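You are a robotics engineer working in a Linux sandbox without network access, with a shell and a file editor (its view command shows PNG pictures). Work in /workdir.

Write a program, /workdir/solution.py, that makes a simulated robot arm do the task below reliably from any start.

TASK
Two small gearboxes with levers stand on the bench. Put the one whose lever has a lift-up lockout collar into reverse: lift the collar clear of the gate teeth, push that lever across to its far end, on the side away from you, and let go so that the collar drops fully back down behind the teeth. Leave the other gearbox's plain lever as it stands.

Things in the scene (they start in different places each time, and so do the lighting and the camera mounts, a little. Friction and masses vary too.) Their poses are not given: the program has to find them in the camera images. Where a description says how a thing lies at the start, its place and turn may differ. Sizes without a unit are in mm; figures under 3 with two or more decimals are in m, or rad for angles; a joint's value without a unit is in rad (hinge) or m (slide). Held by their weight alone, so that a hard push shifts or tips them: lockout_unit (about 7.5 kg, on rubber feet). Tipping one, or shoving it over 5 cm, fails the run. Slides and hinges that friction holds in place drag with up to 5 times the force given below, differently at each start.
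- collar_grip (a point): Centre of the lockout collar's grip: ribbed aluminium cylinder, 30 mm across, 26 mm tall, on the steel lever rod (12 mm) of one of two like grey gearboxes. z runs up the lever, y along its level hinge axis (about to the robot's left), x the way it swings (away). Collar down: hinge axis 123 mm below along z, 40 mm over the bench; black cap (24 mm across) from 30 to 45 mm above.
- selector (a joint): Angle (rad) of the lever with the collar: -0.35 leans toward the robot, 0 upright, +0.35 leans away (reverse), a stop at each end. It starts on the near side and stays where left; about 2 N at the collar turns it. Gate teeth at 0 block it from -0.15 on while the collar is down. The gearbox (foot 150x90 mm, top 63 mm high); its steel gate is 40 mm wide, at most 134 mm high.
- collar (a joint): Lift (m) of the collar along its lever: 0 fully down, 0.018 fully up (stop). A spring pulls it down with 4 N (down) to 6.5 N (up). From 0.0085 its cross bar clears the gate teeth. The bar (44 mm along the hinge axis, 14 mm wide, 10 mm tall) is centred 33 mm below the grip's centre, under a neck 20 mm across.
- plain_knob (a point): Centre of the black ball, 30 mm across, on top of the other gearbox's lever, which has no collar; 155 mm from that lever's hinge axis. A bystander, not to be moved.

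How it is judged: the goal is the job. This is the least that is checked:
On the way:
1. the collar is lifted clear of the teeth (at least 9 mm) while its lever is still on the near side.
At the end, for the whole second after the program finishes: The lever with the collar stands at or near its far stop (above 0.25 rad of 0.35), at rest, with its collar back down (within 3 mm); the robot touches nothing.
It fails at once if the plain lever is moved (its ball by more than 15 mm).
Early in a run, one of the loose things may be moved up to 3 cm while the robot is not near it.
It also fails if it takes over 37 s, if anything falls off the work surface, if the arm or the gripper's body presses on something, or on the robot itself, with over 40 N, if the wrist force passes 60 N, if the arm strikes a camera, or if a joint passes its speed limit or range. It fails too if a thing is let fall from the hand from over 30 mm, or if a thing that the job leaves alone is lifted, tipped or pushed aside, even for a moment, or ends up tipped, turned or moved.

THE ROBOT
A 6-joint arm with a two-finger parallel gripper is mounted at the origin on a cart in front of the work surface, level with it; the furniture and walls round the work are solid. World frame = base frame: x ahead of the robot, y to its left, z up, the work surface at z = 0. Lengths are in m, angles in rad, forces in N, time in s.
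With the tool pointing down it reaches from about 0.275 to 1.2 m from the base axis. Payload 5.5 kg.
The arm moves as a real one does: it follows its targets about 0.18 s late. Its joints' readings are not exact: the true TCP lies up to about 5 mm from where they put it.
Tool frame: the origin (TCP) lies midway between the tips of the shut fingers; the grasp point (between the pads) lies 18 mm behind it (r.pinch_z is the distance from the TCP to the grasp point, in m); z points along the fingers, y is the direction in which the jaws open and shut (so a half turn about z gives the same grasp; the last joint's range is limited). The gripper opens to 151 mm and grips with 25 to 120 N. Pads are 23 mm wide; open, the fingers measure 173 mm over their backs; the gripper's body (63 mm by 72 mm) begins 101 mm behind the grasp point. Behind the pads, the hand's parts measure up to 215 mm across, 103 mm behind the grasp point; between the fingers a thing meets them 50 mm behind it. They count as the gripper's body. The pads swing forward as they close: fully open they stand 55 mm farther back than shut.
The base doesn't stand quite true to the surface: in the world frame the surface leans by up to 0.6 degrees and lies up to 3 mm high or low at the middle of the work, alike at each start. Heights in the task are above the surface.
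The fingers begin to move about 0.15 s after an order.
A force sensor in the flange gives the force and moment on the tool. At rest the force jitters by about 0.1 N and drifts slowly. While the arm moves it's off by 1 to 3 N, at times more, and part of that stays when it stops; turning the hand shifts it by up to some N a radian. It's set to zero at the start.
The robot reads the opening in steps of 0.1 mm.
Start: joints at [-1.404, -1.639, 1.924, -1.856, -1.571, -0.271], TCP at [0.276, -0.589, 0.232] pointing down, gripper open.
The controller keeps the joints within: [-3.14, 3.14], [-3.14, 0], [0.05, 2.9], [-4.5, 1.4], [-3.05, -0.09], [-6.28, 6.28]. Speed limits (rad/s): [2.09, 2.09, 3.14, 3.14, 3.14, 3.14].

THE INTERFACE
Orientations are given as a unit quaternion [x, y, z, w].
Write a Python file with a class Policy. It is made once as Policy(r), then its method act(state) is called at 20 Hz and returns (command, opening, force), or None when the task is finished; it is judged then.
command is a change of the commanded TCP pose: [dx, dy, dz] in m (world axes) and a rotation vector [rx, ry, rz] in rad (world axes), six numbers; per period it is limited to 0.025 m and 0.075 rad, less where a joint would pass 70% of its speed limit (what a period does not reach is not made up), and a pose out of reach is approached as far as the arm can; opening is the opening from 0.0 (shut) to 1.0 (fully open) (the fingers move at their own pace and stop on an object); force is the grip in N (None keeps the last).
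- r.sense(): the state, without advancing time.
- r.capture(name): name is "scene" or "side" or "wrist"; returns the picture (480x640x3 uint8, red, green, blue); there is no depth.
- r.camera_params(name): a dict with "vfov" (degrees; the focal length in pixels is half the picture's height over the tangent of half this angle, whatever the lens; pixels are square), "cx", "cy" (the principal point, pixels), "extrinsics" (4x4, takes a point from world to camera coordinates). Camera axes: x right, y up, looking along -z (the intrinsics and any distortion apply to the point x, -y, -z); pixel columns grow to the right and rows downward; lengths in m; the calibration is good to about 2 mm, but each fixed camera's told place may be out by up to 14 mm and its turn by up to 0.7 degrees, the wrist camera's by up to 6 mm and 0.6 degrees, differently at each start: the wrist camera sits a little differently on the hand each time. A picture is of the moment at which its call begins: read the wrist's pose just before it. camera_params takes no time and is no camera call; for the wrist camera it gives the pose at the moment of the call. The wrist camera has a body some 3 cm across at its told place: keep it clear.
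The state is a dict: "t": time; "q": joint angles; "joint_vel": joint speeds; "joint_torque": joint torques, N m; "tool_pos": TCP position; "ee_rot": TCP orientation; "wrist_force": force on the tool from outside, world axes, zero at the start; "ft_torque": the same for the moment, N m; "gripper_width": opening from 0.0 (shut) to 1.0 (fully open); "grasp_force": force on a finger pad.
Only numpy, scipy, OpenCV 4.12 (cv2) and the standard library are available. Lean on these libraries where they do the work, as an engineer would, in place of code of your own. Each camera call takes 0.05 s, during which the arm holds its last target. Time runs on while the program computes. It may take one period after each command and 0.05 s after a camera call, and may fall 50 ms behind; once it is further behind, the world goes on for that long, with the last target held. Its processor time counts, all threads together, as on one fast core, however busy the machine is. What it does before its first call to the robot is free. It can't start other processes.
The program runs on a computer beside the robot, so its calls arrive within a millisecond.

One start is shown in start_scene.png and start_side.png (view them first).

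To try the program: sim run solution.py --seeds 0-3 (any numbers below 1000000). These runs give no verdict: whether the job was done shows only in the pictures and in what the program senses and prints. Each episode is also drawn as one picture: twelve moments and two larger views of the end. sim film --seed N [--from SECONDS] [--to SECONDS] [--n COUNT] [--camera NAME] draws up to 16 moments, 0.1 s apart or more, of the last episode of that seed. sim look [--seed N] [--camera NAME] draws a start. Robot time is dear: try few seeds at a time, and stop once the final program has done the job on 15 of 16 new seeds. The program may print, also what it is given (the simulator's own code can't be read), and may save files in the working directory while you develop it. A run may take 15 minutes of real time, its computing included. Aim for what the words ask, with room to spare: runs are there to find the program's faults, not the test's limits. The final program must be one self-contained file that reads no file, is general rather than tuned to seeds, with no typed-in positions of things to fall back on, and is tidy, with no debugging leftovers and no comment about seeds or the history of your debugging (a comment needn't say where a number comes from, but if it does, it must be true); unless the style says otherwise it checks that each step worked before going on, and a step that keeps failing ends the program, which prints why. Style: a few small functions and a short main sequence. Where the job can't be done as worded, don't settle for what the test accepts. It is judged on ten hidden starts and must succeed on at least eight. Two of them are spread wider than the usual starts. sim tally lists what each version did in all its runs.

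View /workdir/start_scene.png

View /workdir/start_side.png

```bash
cd /workdir; ls -la; sim --help; sim run --help; sim look --help; sim film --help; nproc; python3 -c "import cv2, scipy; print(cv2.__version__, scipy.__version__)"
```

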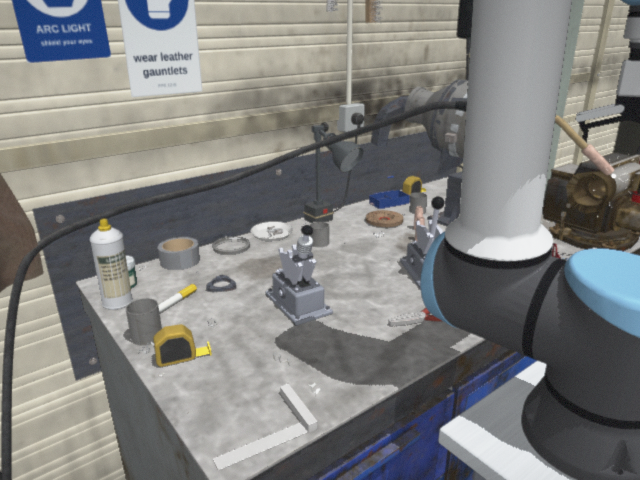

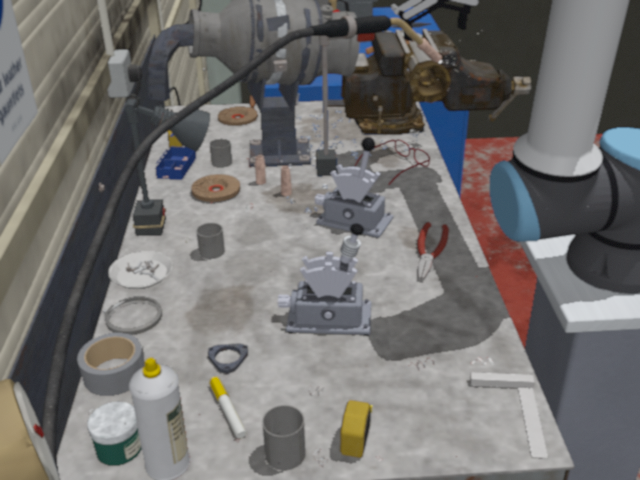

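```text
total 872
drwxr-xr-x  3 agent agent   4096 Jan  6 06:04 .
drwxr-xr-x 23 root  root    4096 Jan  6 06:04 ..
drwxr-xr-x  2 agent agent   4096 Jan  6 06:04 pics
-rw-r--r--  1 agent agent 480246 Jan  1  1970 start_scene.png
-rw-r--r--  1 agent agent 393483 Jan  1  1970 start_side.png
usage: sim [-h] {run,look,film,tally} ...

positional arguments:
  {run,look,film,tally}

options:
  -h, --help            show this help message and exit
usage: sim run [-h] [--seeds SEEDS] [--film] program

positional arguments:
  program

options:
  -h, --help     show this help message and exit
  --seeds SEEDS
  --film
usage: sim look [-h] [--seed SEED] [--camera CAMERA]

options:
  -h, --help       show this help message and exit
  --seed SEED
  --camera CAMERA
usage: sim film [-h] [--seed SEED] [--from START] [--to STOP] [--n N]
                [--camera CAMERA]

options:
  -h, --help       show this help message and exit
  --seed SEED
  --from START
  --to STOP
  --n N
  --camera CAMERA
4
4.12.0 1.16.1
```

```bash
cd /workdir; for s in 1 2 3 4 5 6; do sim look --seed $s --camera side; done; sim look --seed 1 --camera wrist; sim look --seed 1; ls pics
cat > p0.py <<'E'
import numpy as np, cv2
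np.set_printoptions(precision=4,suppress=True)
class Policy:
    def __init__(s,r):
        s.r=r
        print(r.sense(), r.pinch_z, [a for a in dir(r) if a[0]!='_'])
        for n in ('scene','side','wrist'):
            p=r.camera_params(n); print(n,p); print(np.linalg.inv(p['extrinsics']))
    def act(s,st): return None
E
sim run p0.py --seeds 1
```

```text
picture: /workdir/pics/look_1.png
picture: /workdir/pics/look_2.png
picture: /workdir/pics/look_3.png
picture: /workdir/pics/look_4.png
picture: /workdir/pics/look_5.png
picture: /workdir/pics/look_6.png
picture: /workdir/pics/look_7.png
picture: /workdir/pics/look_8.png
look_1.png
look_2.png
look_3.png
look_4.png
look_5.png
look_6.png
look_7.png
look_8.png
seed 1: ran (1.3 s)
  peaks (forces smoothed over 0.04 s; joint_speed as a share of its limit): {'wrist_N': 0.03, 'joint_speed': 0.0}
  printed:
    {'t': 0.0, 'q': array([-1.404 , -1.6387,  1.9242, -1.8563, -1.5708, -0.271 ]), 'joint_vel': array([-0.0004,  0.0006, -0.0018, -0.0004,  0.0028,  0.0016]), 'joint_torque': array([ -0.1042, -39.7236, -47.2446,  -4.5442,   0.0065,   0.0078]), 'tool_pos': array([ 0.2756, -0.5887,  0.232 ]), 'ee_rot': array([ 0.8438, -0.5367,  0.    ,  0.    ]), 'wrist_force': array([0., 0., 0.]), 'ft_torque': array([0.0101, 0.0067, 0.0038]), 'grasp_force': 0.0, 'gripper_width': 1.0001458885941645} 0.018 ['PlanningError', 'camera_params', 'capture', 'pinch_z', 'sense']
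    scene {'vfov': 51.10315076297726, 'cx': 315.68421382723307, 'cy': 237.30300697449613, 'extrinsics': array([[-0.5865, -0.8099, -0.0113,  0.417 ],
           [ 0.3104, -0.2376,  0.9205, -0.2903],
           [-0.7481,  0.5364,  0.3907, -0.6977],
           [ 0.    ,  0.    ,  0.    ,  1.    ]])}
    [[-0.5865  0.3104 -0.7481 -0.1873]
     [-0.8099 -0.2376  0.5364  0.643 ]
     [-0.0113  0.9205  0.3907  0.5445]
     [ 0.      0.      0.      1.    ]]
    side {'vfov': 35.957627755070334, 'cx': 334.9652533072558, 'cy': 234.5887571399944, 'extrinsics': array([[-0.9968,  0.0805, -0.0001,  0.5451],
           [-0.0439, -0.5428,  0.8387, -0.0675],
           [ 0.0674,  0.836 ,  0.5445, -1.5132],
           [ 0.    ,  0.    ,  0.    ,  1.    ]])}
    [[-0.9968 -0.0439  0.0674  0.6424]
     [ 0.0805 -0.5428  0.836   1.1846]
     [-0.0001  0.8387  0.5445  0.8807]
     [ 0.      0.      0.      1.    ]]
    wrist {'vfov': 63.3983818222428, 'cx': 323.5936418657958, 'cy': 243.63759484826267, 'extrinsics': array([[-0.9062, -0.4228, -0.0009,  0.0092],
           [ 0.3978, -0.8517, -0.3411, -0.5437],
           [ 0.1435, -0.3094,  0.94  , -0.6808],
           [ 0.    ,  0.    ,  0.    ,  1.    ]])}
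    [[-0.9062  0.3978  0.1435  0.3223]
     [-0.4228 -0.8517 -0.3094 -0.6698]
     [-0.0009 -0.3411  0.94    0.4545]
     [ 0.      0.      0.      1.    ]]
1 run
```

```bash
cd /workdir; python3 -c "
import cv2,numpy as np
I=[cv2.imread(f'pics/look_{i}.png') for i in range(1,9)]
print([i.shape for i in I])
cv2.imwrite('m.png',np.vstack([np.hstack(I[0:3]),np.hstack(I[3:6])]))
cv2.imwrite('m2.png',np.hstack(I[6:8]))"
```

View /workdir/m.png

View /workdir/m2.png

```text
[(480, 640, 3), (480, 640, 3), (480, 640, 3), (480, 640, 3), (480, 640, 3), (480, 640, 3), (480, 640, 3), (480, 640, 3)]
```

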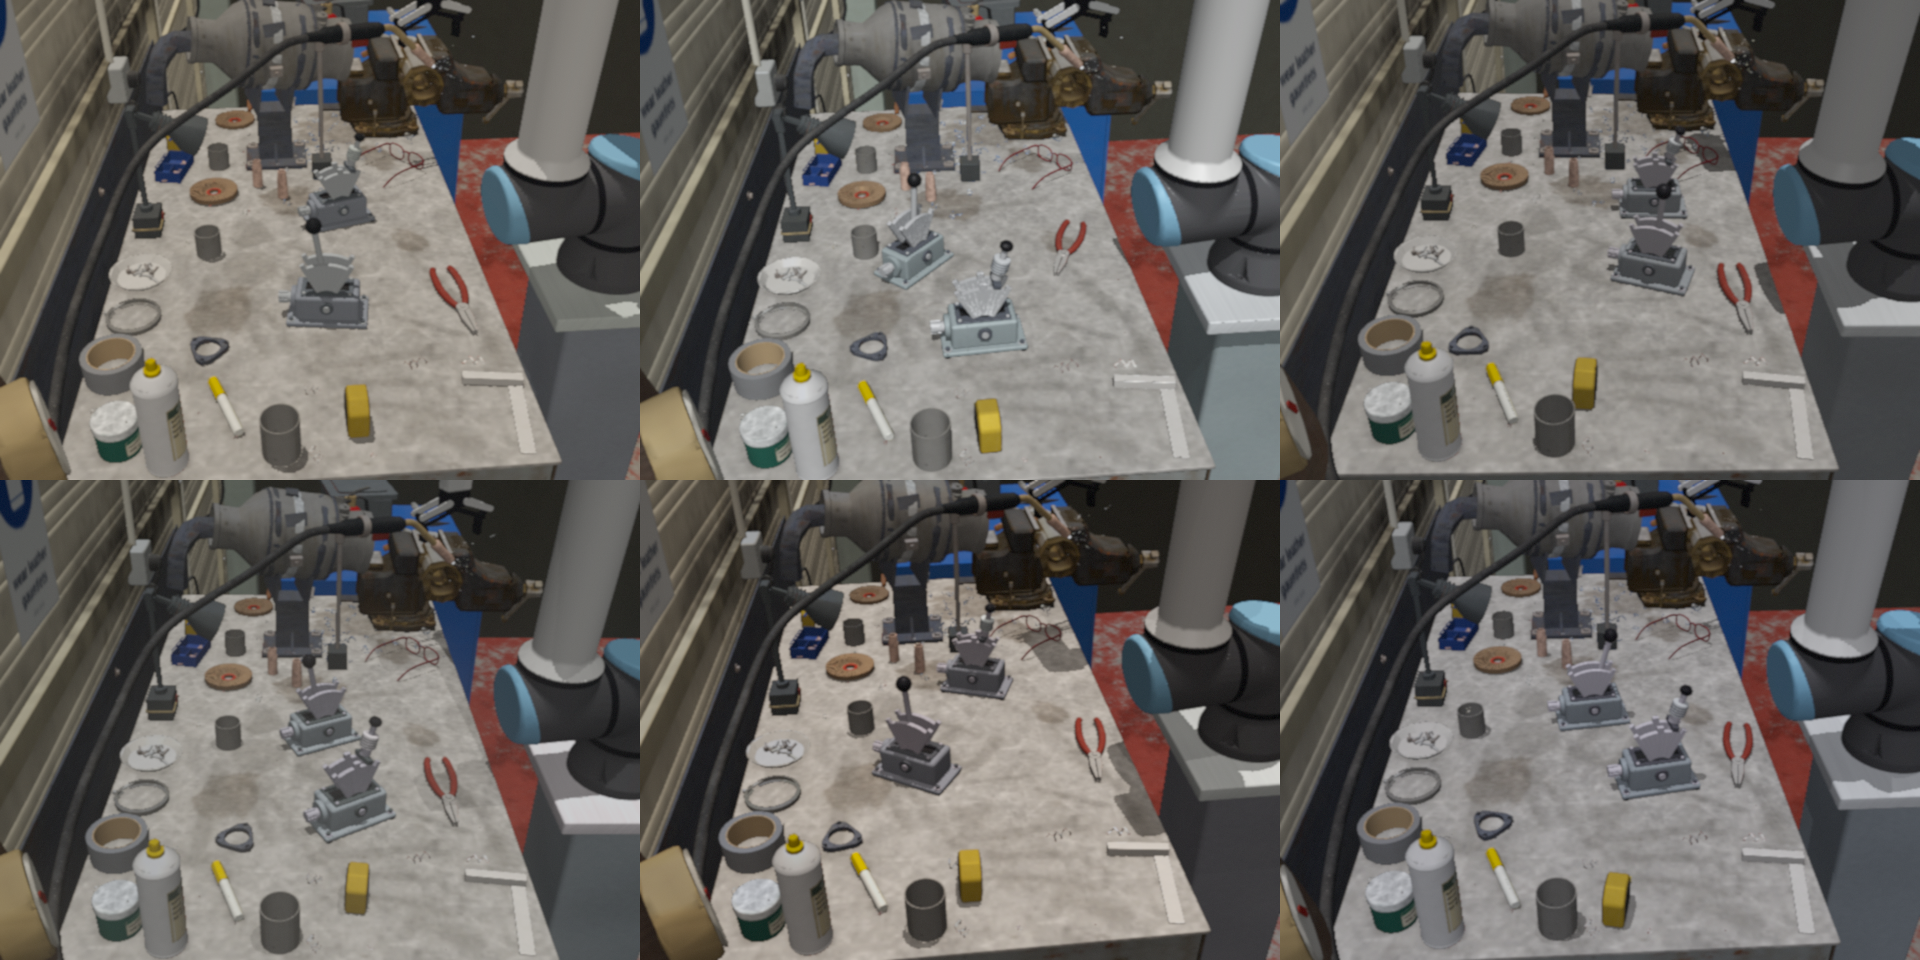

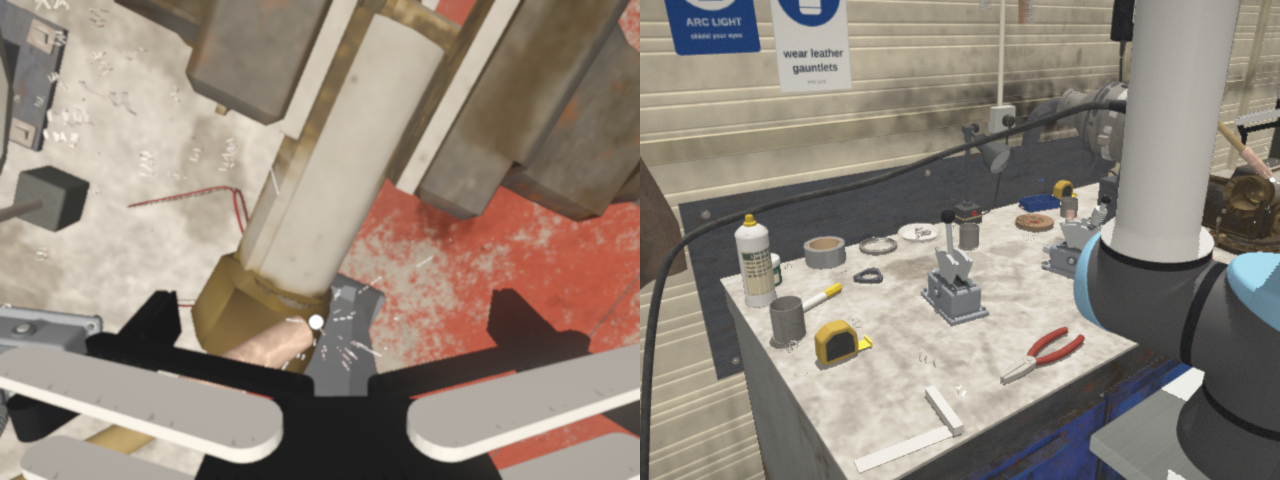

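```bash
cd /workdir; cat > g.py <<'E'
import numpy as np
np.set_printoptions(precision=3,suppress=True)
S=dict(f=240/np.tan(np.radians(51.103/2)),c=(315.7,237.3),T=np.array([[-0.5865,0.3104,-0.7481,-0.1873],[-0.8099,-0.2376,0.5364,0.643],[-0.0113,0.9205,0.3907,0.5445]]))
D=dict(f=240/np.tan(np.radians(35.958/2)),c=(335,234.6),T=np.array([[-0.9968,-0.0439,0.0674,0.6424],[0.0805,-0.5428,0.836,1.1846],[-0.0001,0.8387,0.5445,0.8807]]))
def ray(C,u,v):
    d=C['T'][:,:3]@np.array([(u-C['c'][0])/C['f'],-(v-C['c'][1])/C['f'],-1]);return C['T'][:,3],d/np.linalg.norm(d)
def tri(a,b):
    (o1,d1),(o2,d2)=a,b
    t=np.linalg.lstsq(np.c_[d1,-d2],o2-o1,rcond=None)[0];p,q=o1+t[0]*d1,o2+t[1]*d2
    return (p+q)/2,np.linalg.norm(p-q)
def pl(C,u,v,z):
    o,d=ray(C,u,v);return o+d*(z-o[2])/d[2]
print('ball',tri(ray(S,308,216),ray(D,313,226)))
for p in [(325,310),(338,212),(980,335-0),(272,262),(370,205),(375,270),(275,290),(335,200),(380,300),(557,462),(60,475),(420,105),(170,105),(322,170),(280,160),(150,230),(385,130)]: print(p,pl(D,*p,0))
cs=np.array([(460,104),(420,108),(380,122),(330,142),(280,163),(230,183),(180,197),(120,207),(70,225),(30,265),(12,320),(5,400)],float)
cd=np.array([(330,32),(290,42),(250,65),(210,92),(170,120),(135,160),(105,210),(80,270),(60,340),(48,430)],float)
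cdd=np.c_[np.interp(np.arange(0,9,.05),range(10),cd[:,0]),np.interp(np.arange(0,9,.05),range(10),cd[:,1])]
for p in cs:
    print(p,min((tri(ray(S,*p),ray(D,*q)) for q in cdd),key=lambda x:x[1]))
E
python3 g.py
```

```text
ball (array([0.593, 0.1  , 0.191]), np.float64(0.005828668600742876))
(325, 310) [0.573 0.092 0.   ]
(338, 212) [ 0.519 -0.262  0.   ]
(980, 335) [-0.603  0.259  0.   ]
(272, 262) [ 0.672 -0.074  0.   ]
(370, 205) [ 0.442 -0.287  0.   ]
(375, 270) [ 0.463 -0.029  0.   ]
(275, 290) [0.667 0.022 0.   ]
(335, 200) [ 0.521 -0.317  0.   ]
(380, 300) [0.466 0.07  0.   ]
(557, 462) [0.255 0.477 0.   ]
(60, 475) [0.985 0.441 0.   ]
(420, 105) [ 0.222 -0.858  0.   ]
(170, 105) [ 0.969 -0.918  0.   ]
(322, 170) [ 0.542 -0.469  0.   ]
(280, 160) [ 0.647 -0.533  0.   ]
(150, 230) [ 0.939 -0.219  0.   ]
(385, 130) [ 0.351 -0.692  0.   ]
[460. 104.] (array([ 0.618, -0.369,  0.363]), np.float64(0.00019764509870240935))
[420. 108.] (array([ 0.678, -0.296,  0.354]), np.float64(0.001404979310960058))
[380. 122.] (array([ 0.769, -0.25 ,  0.313]), np.float64(0.0013266658794797224))
[330. 142.] (array([ 0.885, -0.177,  0.251]), np.float64(0.0010897110278394627))
[280. 163.] (array([ 0.95 , -0.056,  0.199]), np.float64(0.0001606795216362921))
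[230. 183.] (array([0.983, 0.081, 0.161]), np.float64(0.00030184250893190647))
[180. 197.] (array([0.988, 0.219, 0.148]), np.float64(0.002211757522516505))
[120. 207.] (array([0.973, 0.369, 0.16 ]), np.float64(0.0015305105816340136))
[ 70. 225.] (array([0.961, 0.482, 0.145]), np.float64(0.00044017430655034006))
[ 30. 265.] (array([0.936, 0.543, 0.132]), np.float64(0.11075878416945825))
[ 12. 320.] (array([0.911, 0.57 , 0.087]), np.float64(0.22415742665714875))
[  5. 400.] (array([0.864, 0.588, 0.027]), np.float64(0.3707744626675441))
```

```bash
cd /workdir; cat >> g.py <<'E'
print(tri(ray(S,612,175),ray(D,443,68)), tri(ray(S,560,120),ray(D,410,33)))
E
python3 g.py | tail -1; mkdir -p d
cat > p1.py <<'E'
import numpy as np, cv2, pickle, os, glob
from scipy.spatial.transform import Rotation as Rot
np.set_printoptions(precision=4,suppress=True)
def ori(yaw,tilt):
    return Rot.from_euler('z',yaw)*Rot.from_euler('y',tilt)*Rot.from_euler('x',np.pi)
class Policy:
    def __init__(s,r):
        s.r=r; s.st=r.sense(); s.p=s.st['tool_pos'].copy(); s.R=Rot.from_quat(s.st['ee_rot']); s.g=s.main(); s.op=1.0; s.D=[]
    def act(s,st):
        s.st=st
        c=next(s.g,None)
        return None if c is None else (c,s.op,25)
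    def move(s,p,R,v=.35,w=1.1,wait=8):
        d=np.array(p)-s.p; rv=(R*s.R.inv()).as_rotvec()
        n=int(max(np.linalg.norm(d)/v,np.linalg.norm(rv)/w,.3)*20*1.2)+1
        k=np.minimum(np.minimum(np.arange(1,n+1),np.arange(n,0,-1)),5.);k/=k.sum()
        for a in k: yield np.r_[d*a,rv*a]
        s.p=np.array(p,float);s.R=R
        for i in range(wait): yield np.zeros(6)
        print(round(s.st['t'],2),s.st['tool_pos']-s.p,(Rot.from_quat(s.st['ee_rot'])*R.inv()).as_rotvec(),s.st['q'],s.st['wrist_force'])
    def snap(s,n='wrist'):
        st=s.r.sense();c=s.r.camera_params(n);s.D.append(dict(st=st,cam=c,img=s.r.capture(n),name=n))
    def main(s):
        s.snap('side');s.snap('scene')
        yield from s.move([.25,-.53,.42],s.R,wait=0)
        yield from s.move([.40,-.2,.42],ori(-1.8,0),wait=0)
        yield from s.move([.42,-.1,.40],ori(-np.pi,0.0));s.snap();s.snap('side');s.snap('scene')
        yield from s.move([.45,-.25,.30],ori(-np.pi,0.0));s.snap()
        yield from s.move([.45,.05,.30],ori(-np.pi,0.0));s.snap()
        yield from s.move([.52,.05,.30],ori(-np.pi/2,0.0));s.snap()
        yield from s.move([.52,-.15,.30],ori(-np.pi/2,0.0));s.snap()
        s.op=.4
        yield from s.move([.52,-.1,.42],ori(-np.pi/2,0.0));s.snap()
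        pickle.dump(s.D,open('d/a%d.pk'%len(glob.glob('d/a*.pk')),'wb'))
E
sim run p1.py --seeds 1-2
python3 -c "
import pickle,cv2,numpy as np
for k in range(2):
    D=[d['img'][...,::-1] for d in pickle.load(open(f'd/a{k}.pk','rb')) if d['name']=='wrist']
    cv2.imwrite(f'm{k}.png',np.vstack([np.hstack(D[:3]),np.hstack(D[3:6])]))"
```

View /workdir/m0.png

View /workdir/m1.png

```text
(array([ 0.263, -0.431,  0.263]), np.float64(0.019824817510556765)) (array([ 0.357, -0.366,  0.369]), np.float64(0.01934612783669614))
seed 1: ran (12.25 s)
  peaks (forces smoothed over 0.04 s; joint_speed as a share of its limit): {'wrist_N': 3.38, 'joint_speed': 0.41}
  printed:
    0.8 [ 0.0046 -0.0114 -0.0319] [-0.0012 -0.0002  0.    ] [-1.4263 -1.7663  1.757  -1.5627 -1.5708 -0.2934] [-0.3404  0.0893  2.0062]
    2.05 [-0.0116 -0.0275  0.0002] [-0.0002 -0.0002  0.0558] [-0.9269 -2.0254  1.8704 -1.4161 -1.5707  0.8173] [-2.3315  0.84    0.4081]
    3.95 [-0.     -0.0001  0.    ] [0.     0.     0.0011] [-0.6487 -2.0643  1.9256 -1.4321 -1.5708  2.4918] [-8.5415  3.0795 -0.0445]
    5.15 [-0.0001  0.0003  0.0001] [ 0.0002  0.0001 -0.0001] [-0.8516 -1.9093  2.0134 -1.6746 -1.5708  2.2901] [-8.4191  3.6896  0.6479]
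    6.65 [ 0.     -0.0003  0.    ] [ 0.     -0.      0.0002] [-0.2844 -2.0309  2.0843 -1.6242 -1.5708  2.857 ] [-8.2946  3.3084  0.03  ]
    8.85 [-0.  0. -0.] [ 0.      0.     -0.0011] [-0.2437 -1.8946  2.0041 -1.6803 -1.5708  1.3281] [-2.3081 -0.59   -0.0353]
    10.0 [ 0.      0.0003 -0.    ] [ 0.      0.     -0.0002] [-0.6076 -1.8593  1.9803 -1.6917 -1.5708  0.9633] [-2.0775 -0.5843 -0.3668]
    10.9 [ 0.0001 -0.0006 -0.0012] [-0.0001 -0.0002  0.0001] [-0.5257 -1.8829  1.788  -1.4762 -1.5708  1.045 ] [-1.6346 -0.8325  0.1717]
seed 2: ran (12.25 s)
  peaks (forces smoothed over 0.04 s; joint_speed as a share of its limit): {'wrist_N': 3.38, 'joint_speed': 0.42}
  printed:
    0.8 [ 0.0046 -0.0114 -0.0319] [-0.0012 -0.0002  0.    ] [-1.4263 -1.7663  1.757  -1.5627 -1.5708 -0.2934] [-0.6772  0.4136  3.2326]
    2.05 [-0.0116 -0.0275  0.0001] [-0.0002 -0.0002  0.0558] [-0.9269 -2.0254  1.8704 -1.4161 -1.5707  0.8173] [ 0.2355 -0.2034  0.2049]
    3.95 [-0.     -0.0001  0.    ] [0.     0.     0.0011] [-0.6487 -2.0643  1.9256 -1.4321 -1.5708  2.4918] [-3.3437 -0.5694  0.5822]
    5.15 [-0.0001  0.0003  0.0001] [ 0.0001  0.0001 -0.0001] [-0.8516 -1.9093  2.0134 -1.6746 -1.5708  2.2901] [-3.4665 -0.4562 -0.014 ]
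    6.65 [ 0.     -0.0003  0.    ] [0.     0.     0.0002] [-0.2844 -2.0309  2.0843 -1.6242 -1.5708  2.857 ] [-3.4023 -0.8751 -0.3167]
    8.85 [-0. -0.  0.] [-0.    -0.    -0.001] [-0.2437 -1.8946  2.0041 -1.6803 -1.5708  1.3281] [-0.714  -0.8021 -0.1453]
    10.0 [ 0.      0.0003 -0.    ] [ 0.      0.0001 -0.0002] [-0.6076 -1.8593  1.9803 -1.6917 -1.5708  0.9633] [-0.5867 -0.6267 -0.0459]
    10.9 [ 0.0001 -0.0006 -0.0012] [-0.0001 -0.0002  0.0001] [-0.5257 -1.8829  1.788  -1.4762 -1.5708  1.045 ] [-0.3561 -1.0571 -0.0062]
seed 1 drawn, picture: /workdir/pics/film_3_1.png
seed 2 drawn, picture: /workdir/pics/film_3_2.png
2 run
```

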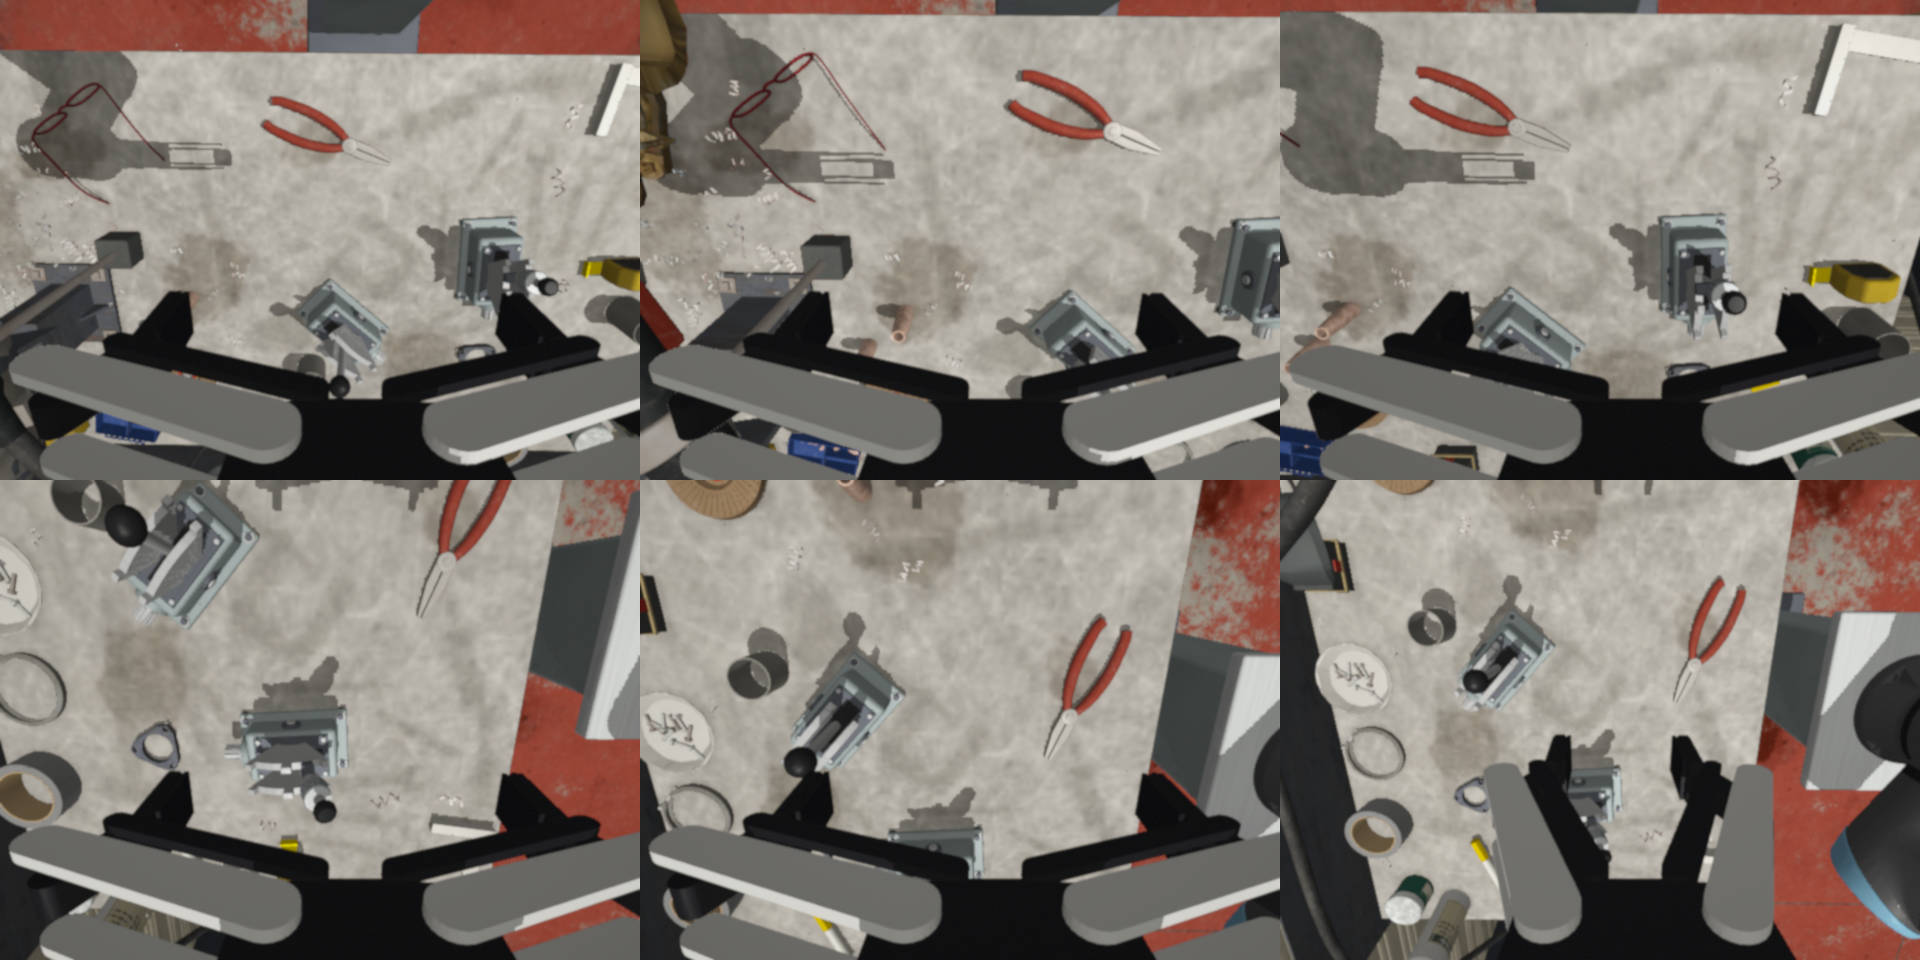

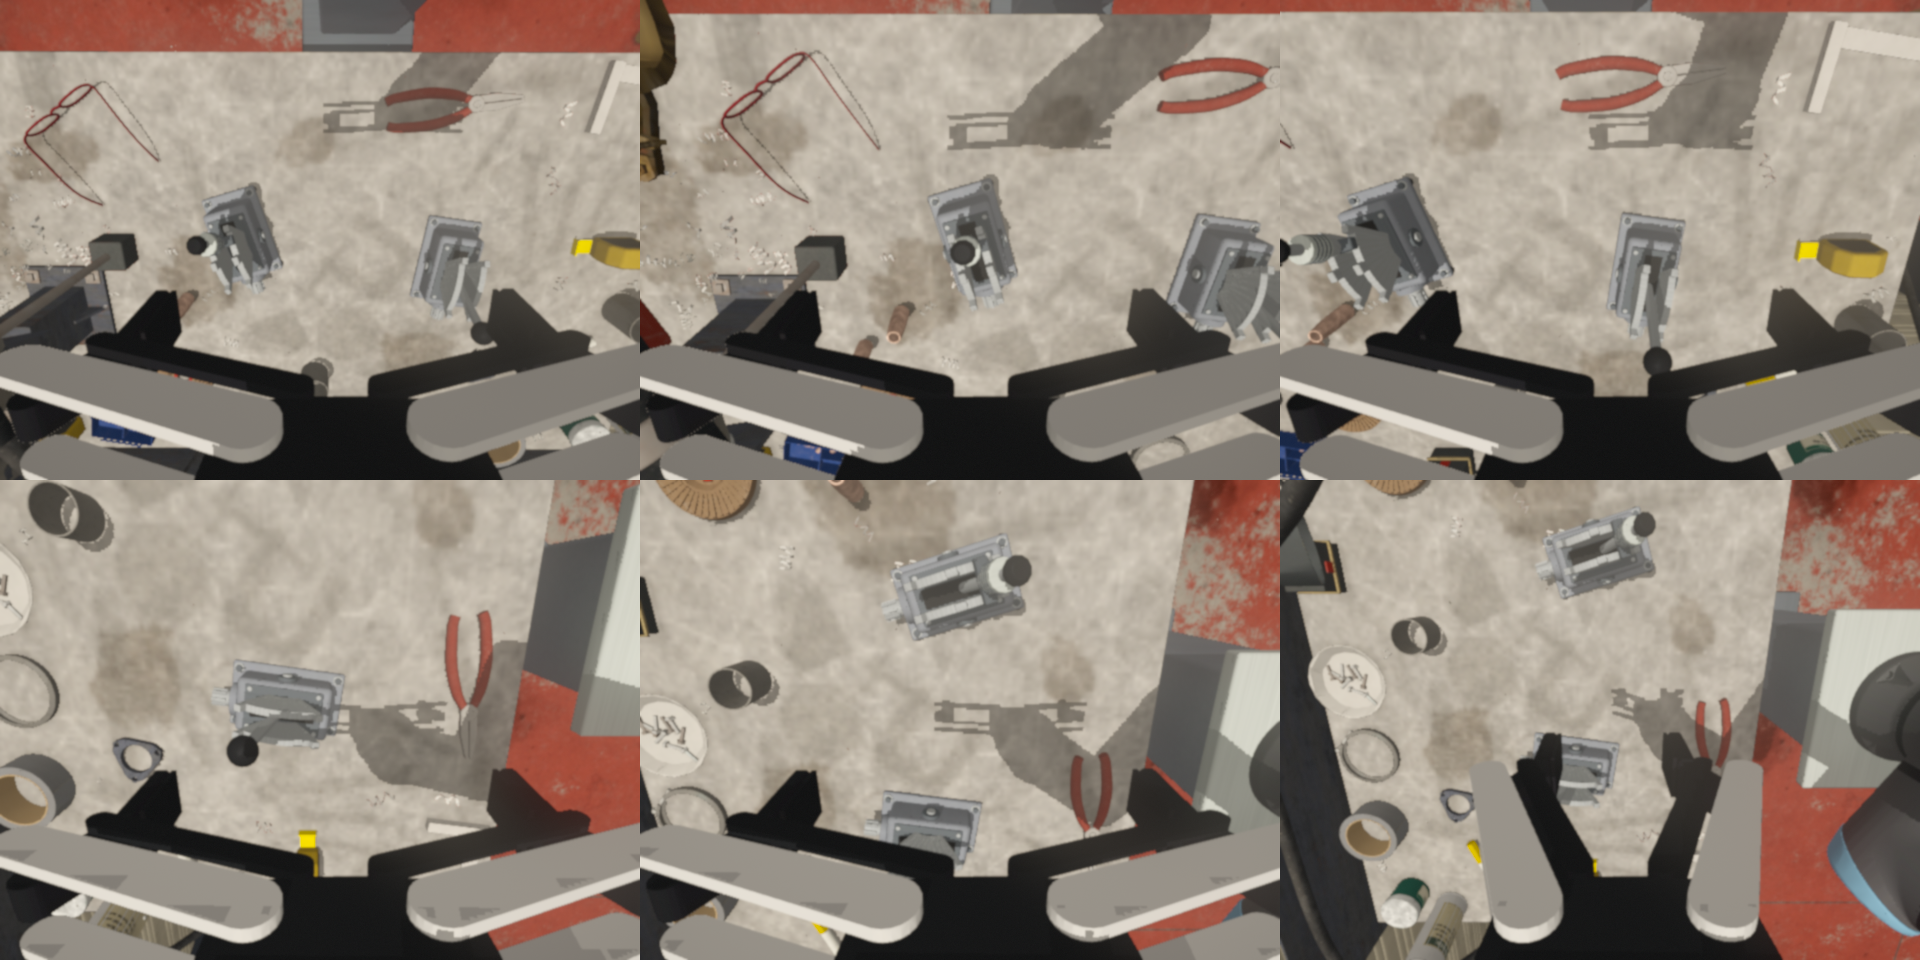

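```bash
cd /workdir; python3 -c "
import pickle,cv2,numpy as np
A=[[d for d in pickle.load(open(f'd/a{k}.pk','rb'))] for k in range(2)]
W=[[d['img'][...,::-1] for d in a if d['name']=='wrist'] for a in A]
def c(i,x,y): return cv2.resize(i[max(y-90,0):max(y-90,0)+180,min(max(x-90,0),460):min(max(x-90,0),460)+180],(630,630),interpolation=cv2.INTER_CUBIC)
cv2.imwrite('m0.png',np.vstack([np.hstack([c(W[1][4],320,105),c(W[1][2],90,240),c(W[1][3],285,225)]),np.hstack([c(W[0][3],290,280),c(W[0][2],420,275),c(W[0][3],180,80)])]))
cv2.imwrite('m1.png',cv2.resize(np.hstack([A[0][3]['img'],A[0][4]['img']])[...,::-1],None,fx=1.5,fy=1.5))
"
```

View /workdir/m0.png

View /workdir/m1.png

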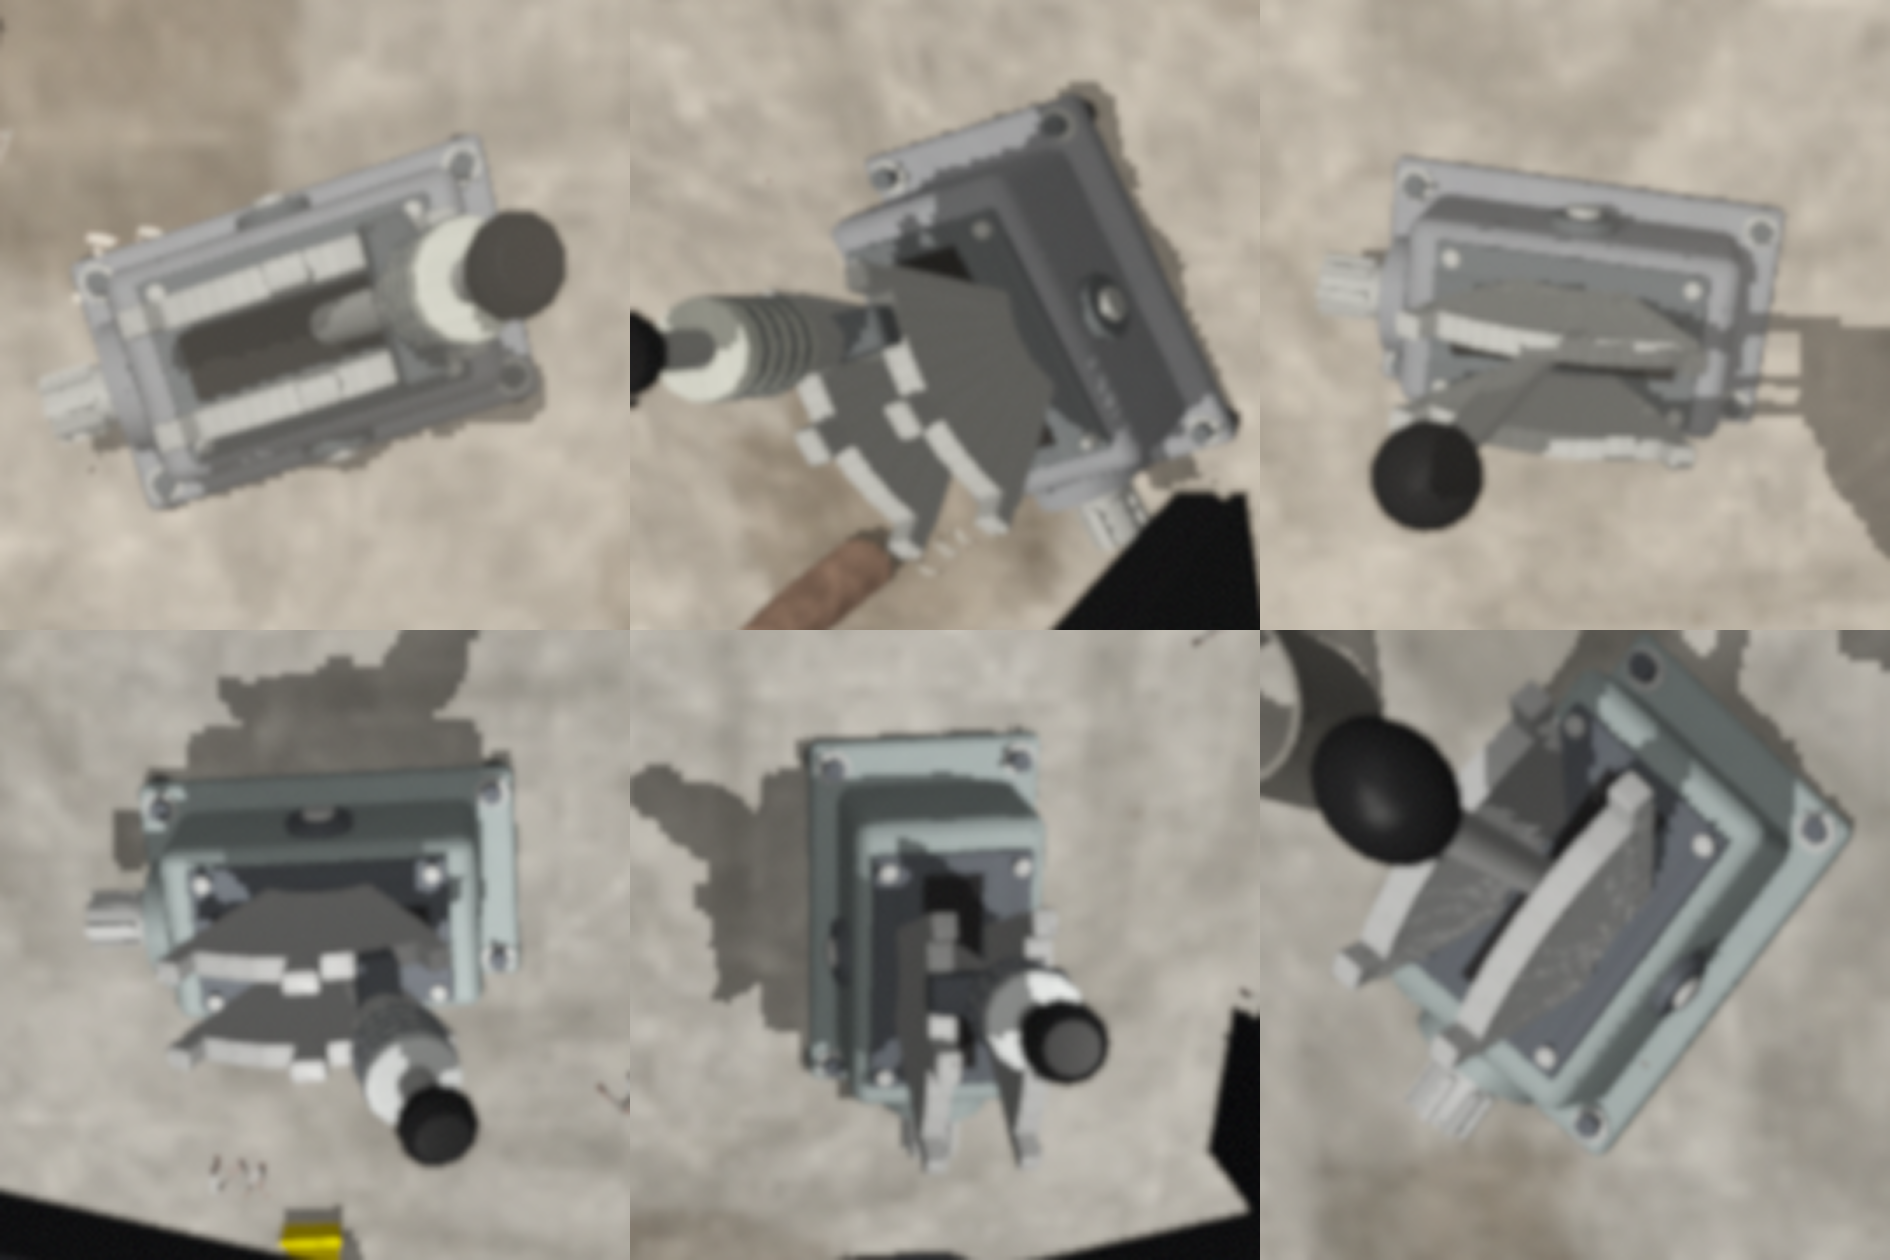

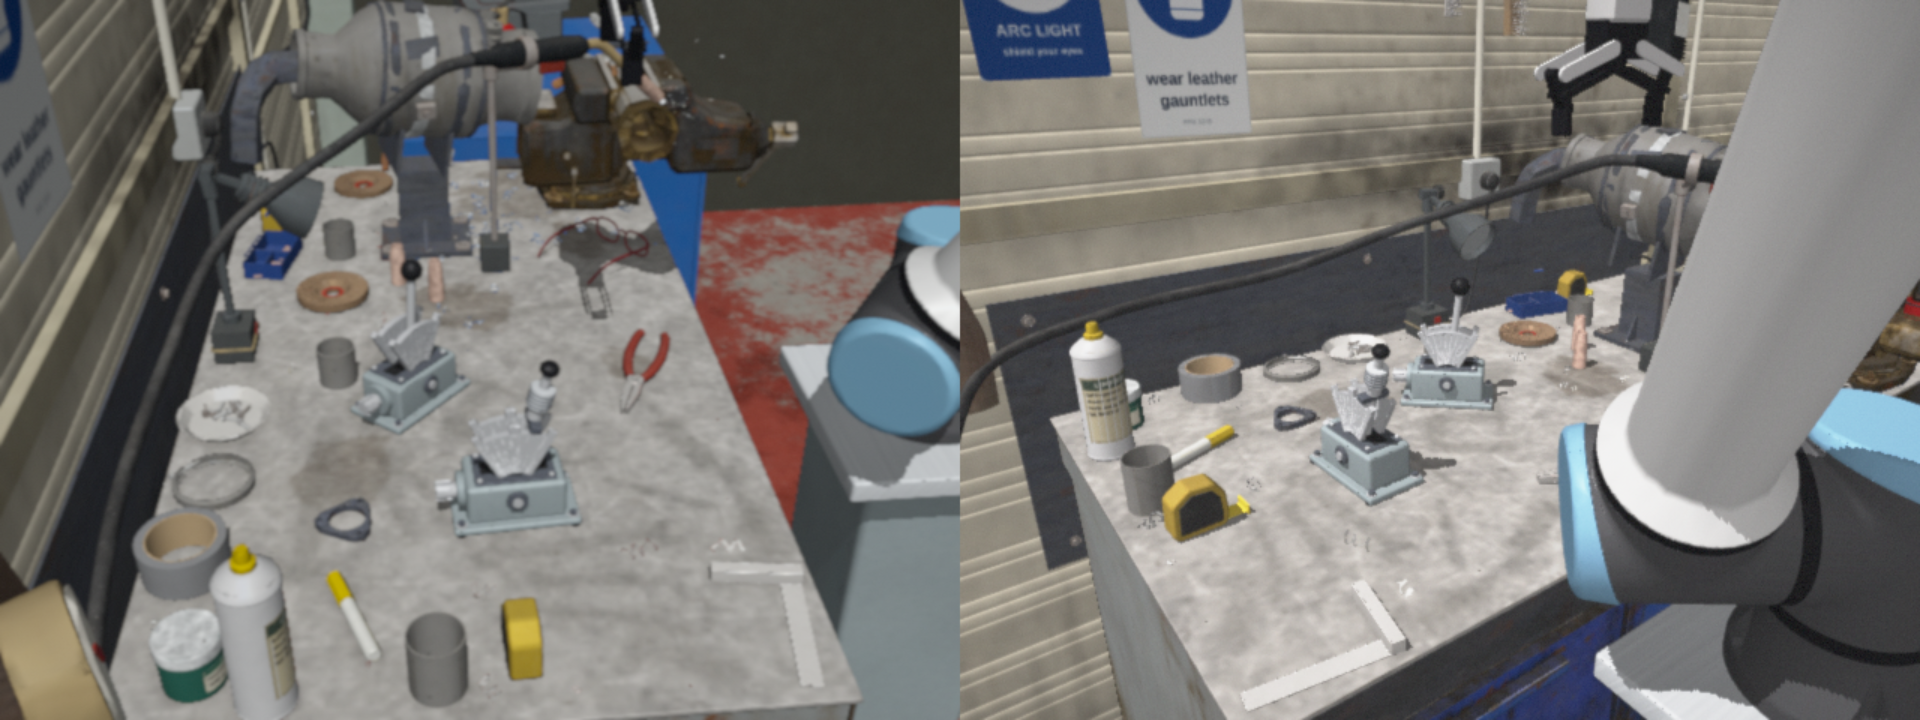

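```bash
cd /workdir; cat > vis.py <<'E'
import cv2, numpy as np
from scipy import ndimage, optimize
KNOB_Z=.191
class View:
    def __init__(s,cam,img):
        f=240/np.tan(np.radians(cam['vfov']/2))
        K=np.array([[f,0,-cam['cx']],[0,-f,-cam['cy']],[0,0,-1]])
        s.P=K@np.array(cam['extrinsics'])[:3]
        s.eye=np.linalg.inv(cam['extrinsics'])[:3,3]
        s.img=img
        s.gray=np.log(img.max(axis=2).astype(np.float32)+25)
    def sample(s,pts,img=None):
        h=pts@s.P[:,:3].T+s.P[:,3]
        uv=(h[...,:2]/h[...,2:]).astype(np.float32)
        return cv2.remap(s.gray if img is None else img,uv,None,cv2.INTER_LINEAR,borderMode=cv2.BORDER_REPLICATE)
def grid(c,half,z,res):
    a=np.arange(-half,half,res)
    X,Y=np.meshgrid(c[0]+a,c[1]+a)
    return np.dstack([X,Y,np.full_like(X,z)])
E
python3 -c "
from vis import *
import pickle
A=[[View(d['cam'],d['img']) for d in pickle.load(open(f'd/a{k}.pk','rb')) if d['name']=='wrist'] for k in range(2)]
R=[]
for vs in A:
  R.append(np.hstack([v.sample(grid((.53,-.1),.32,KNOB_Z,.001),v.img) for v in (vs[0],vs[3],vs[4])]))
cv2.imwrite('m0.png',np.vstack(R)[...,::-1])
"
```

View /workdir/m0.png

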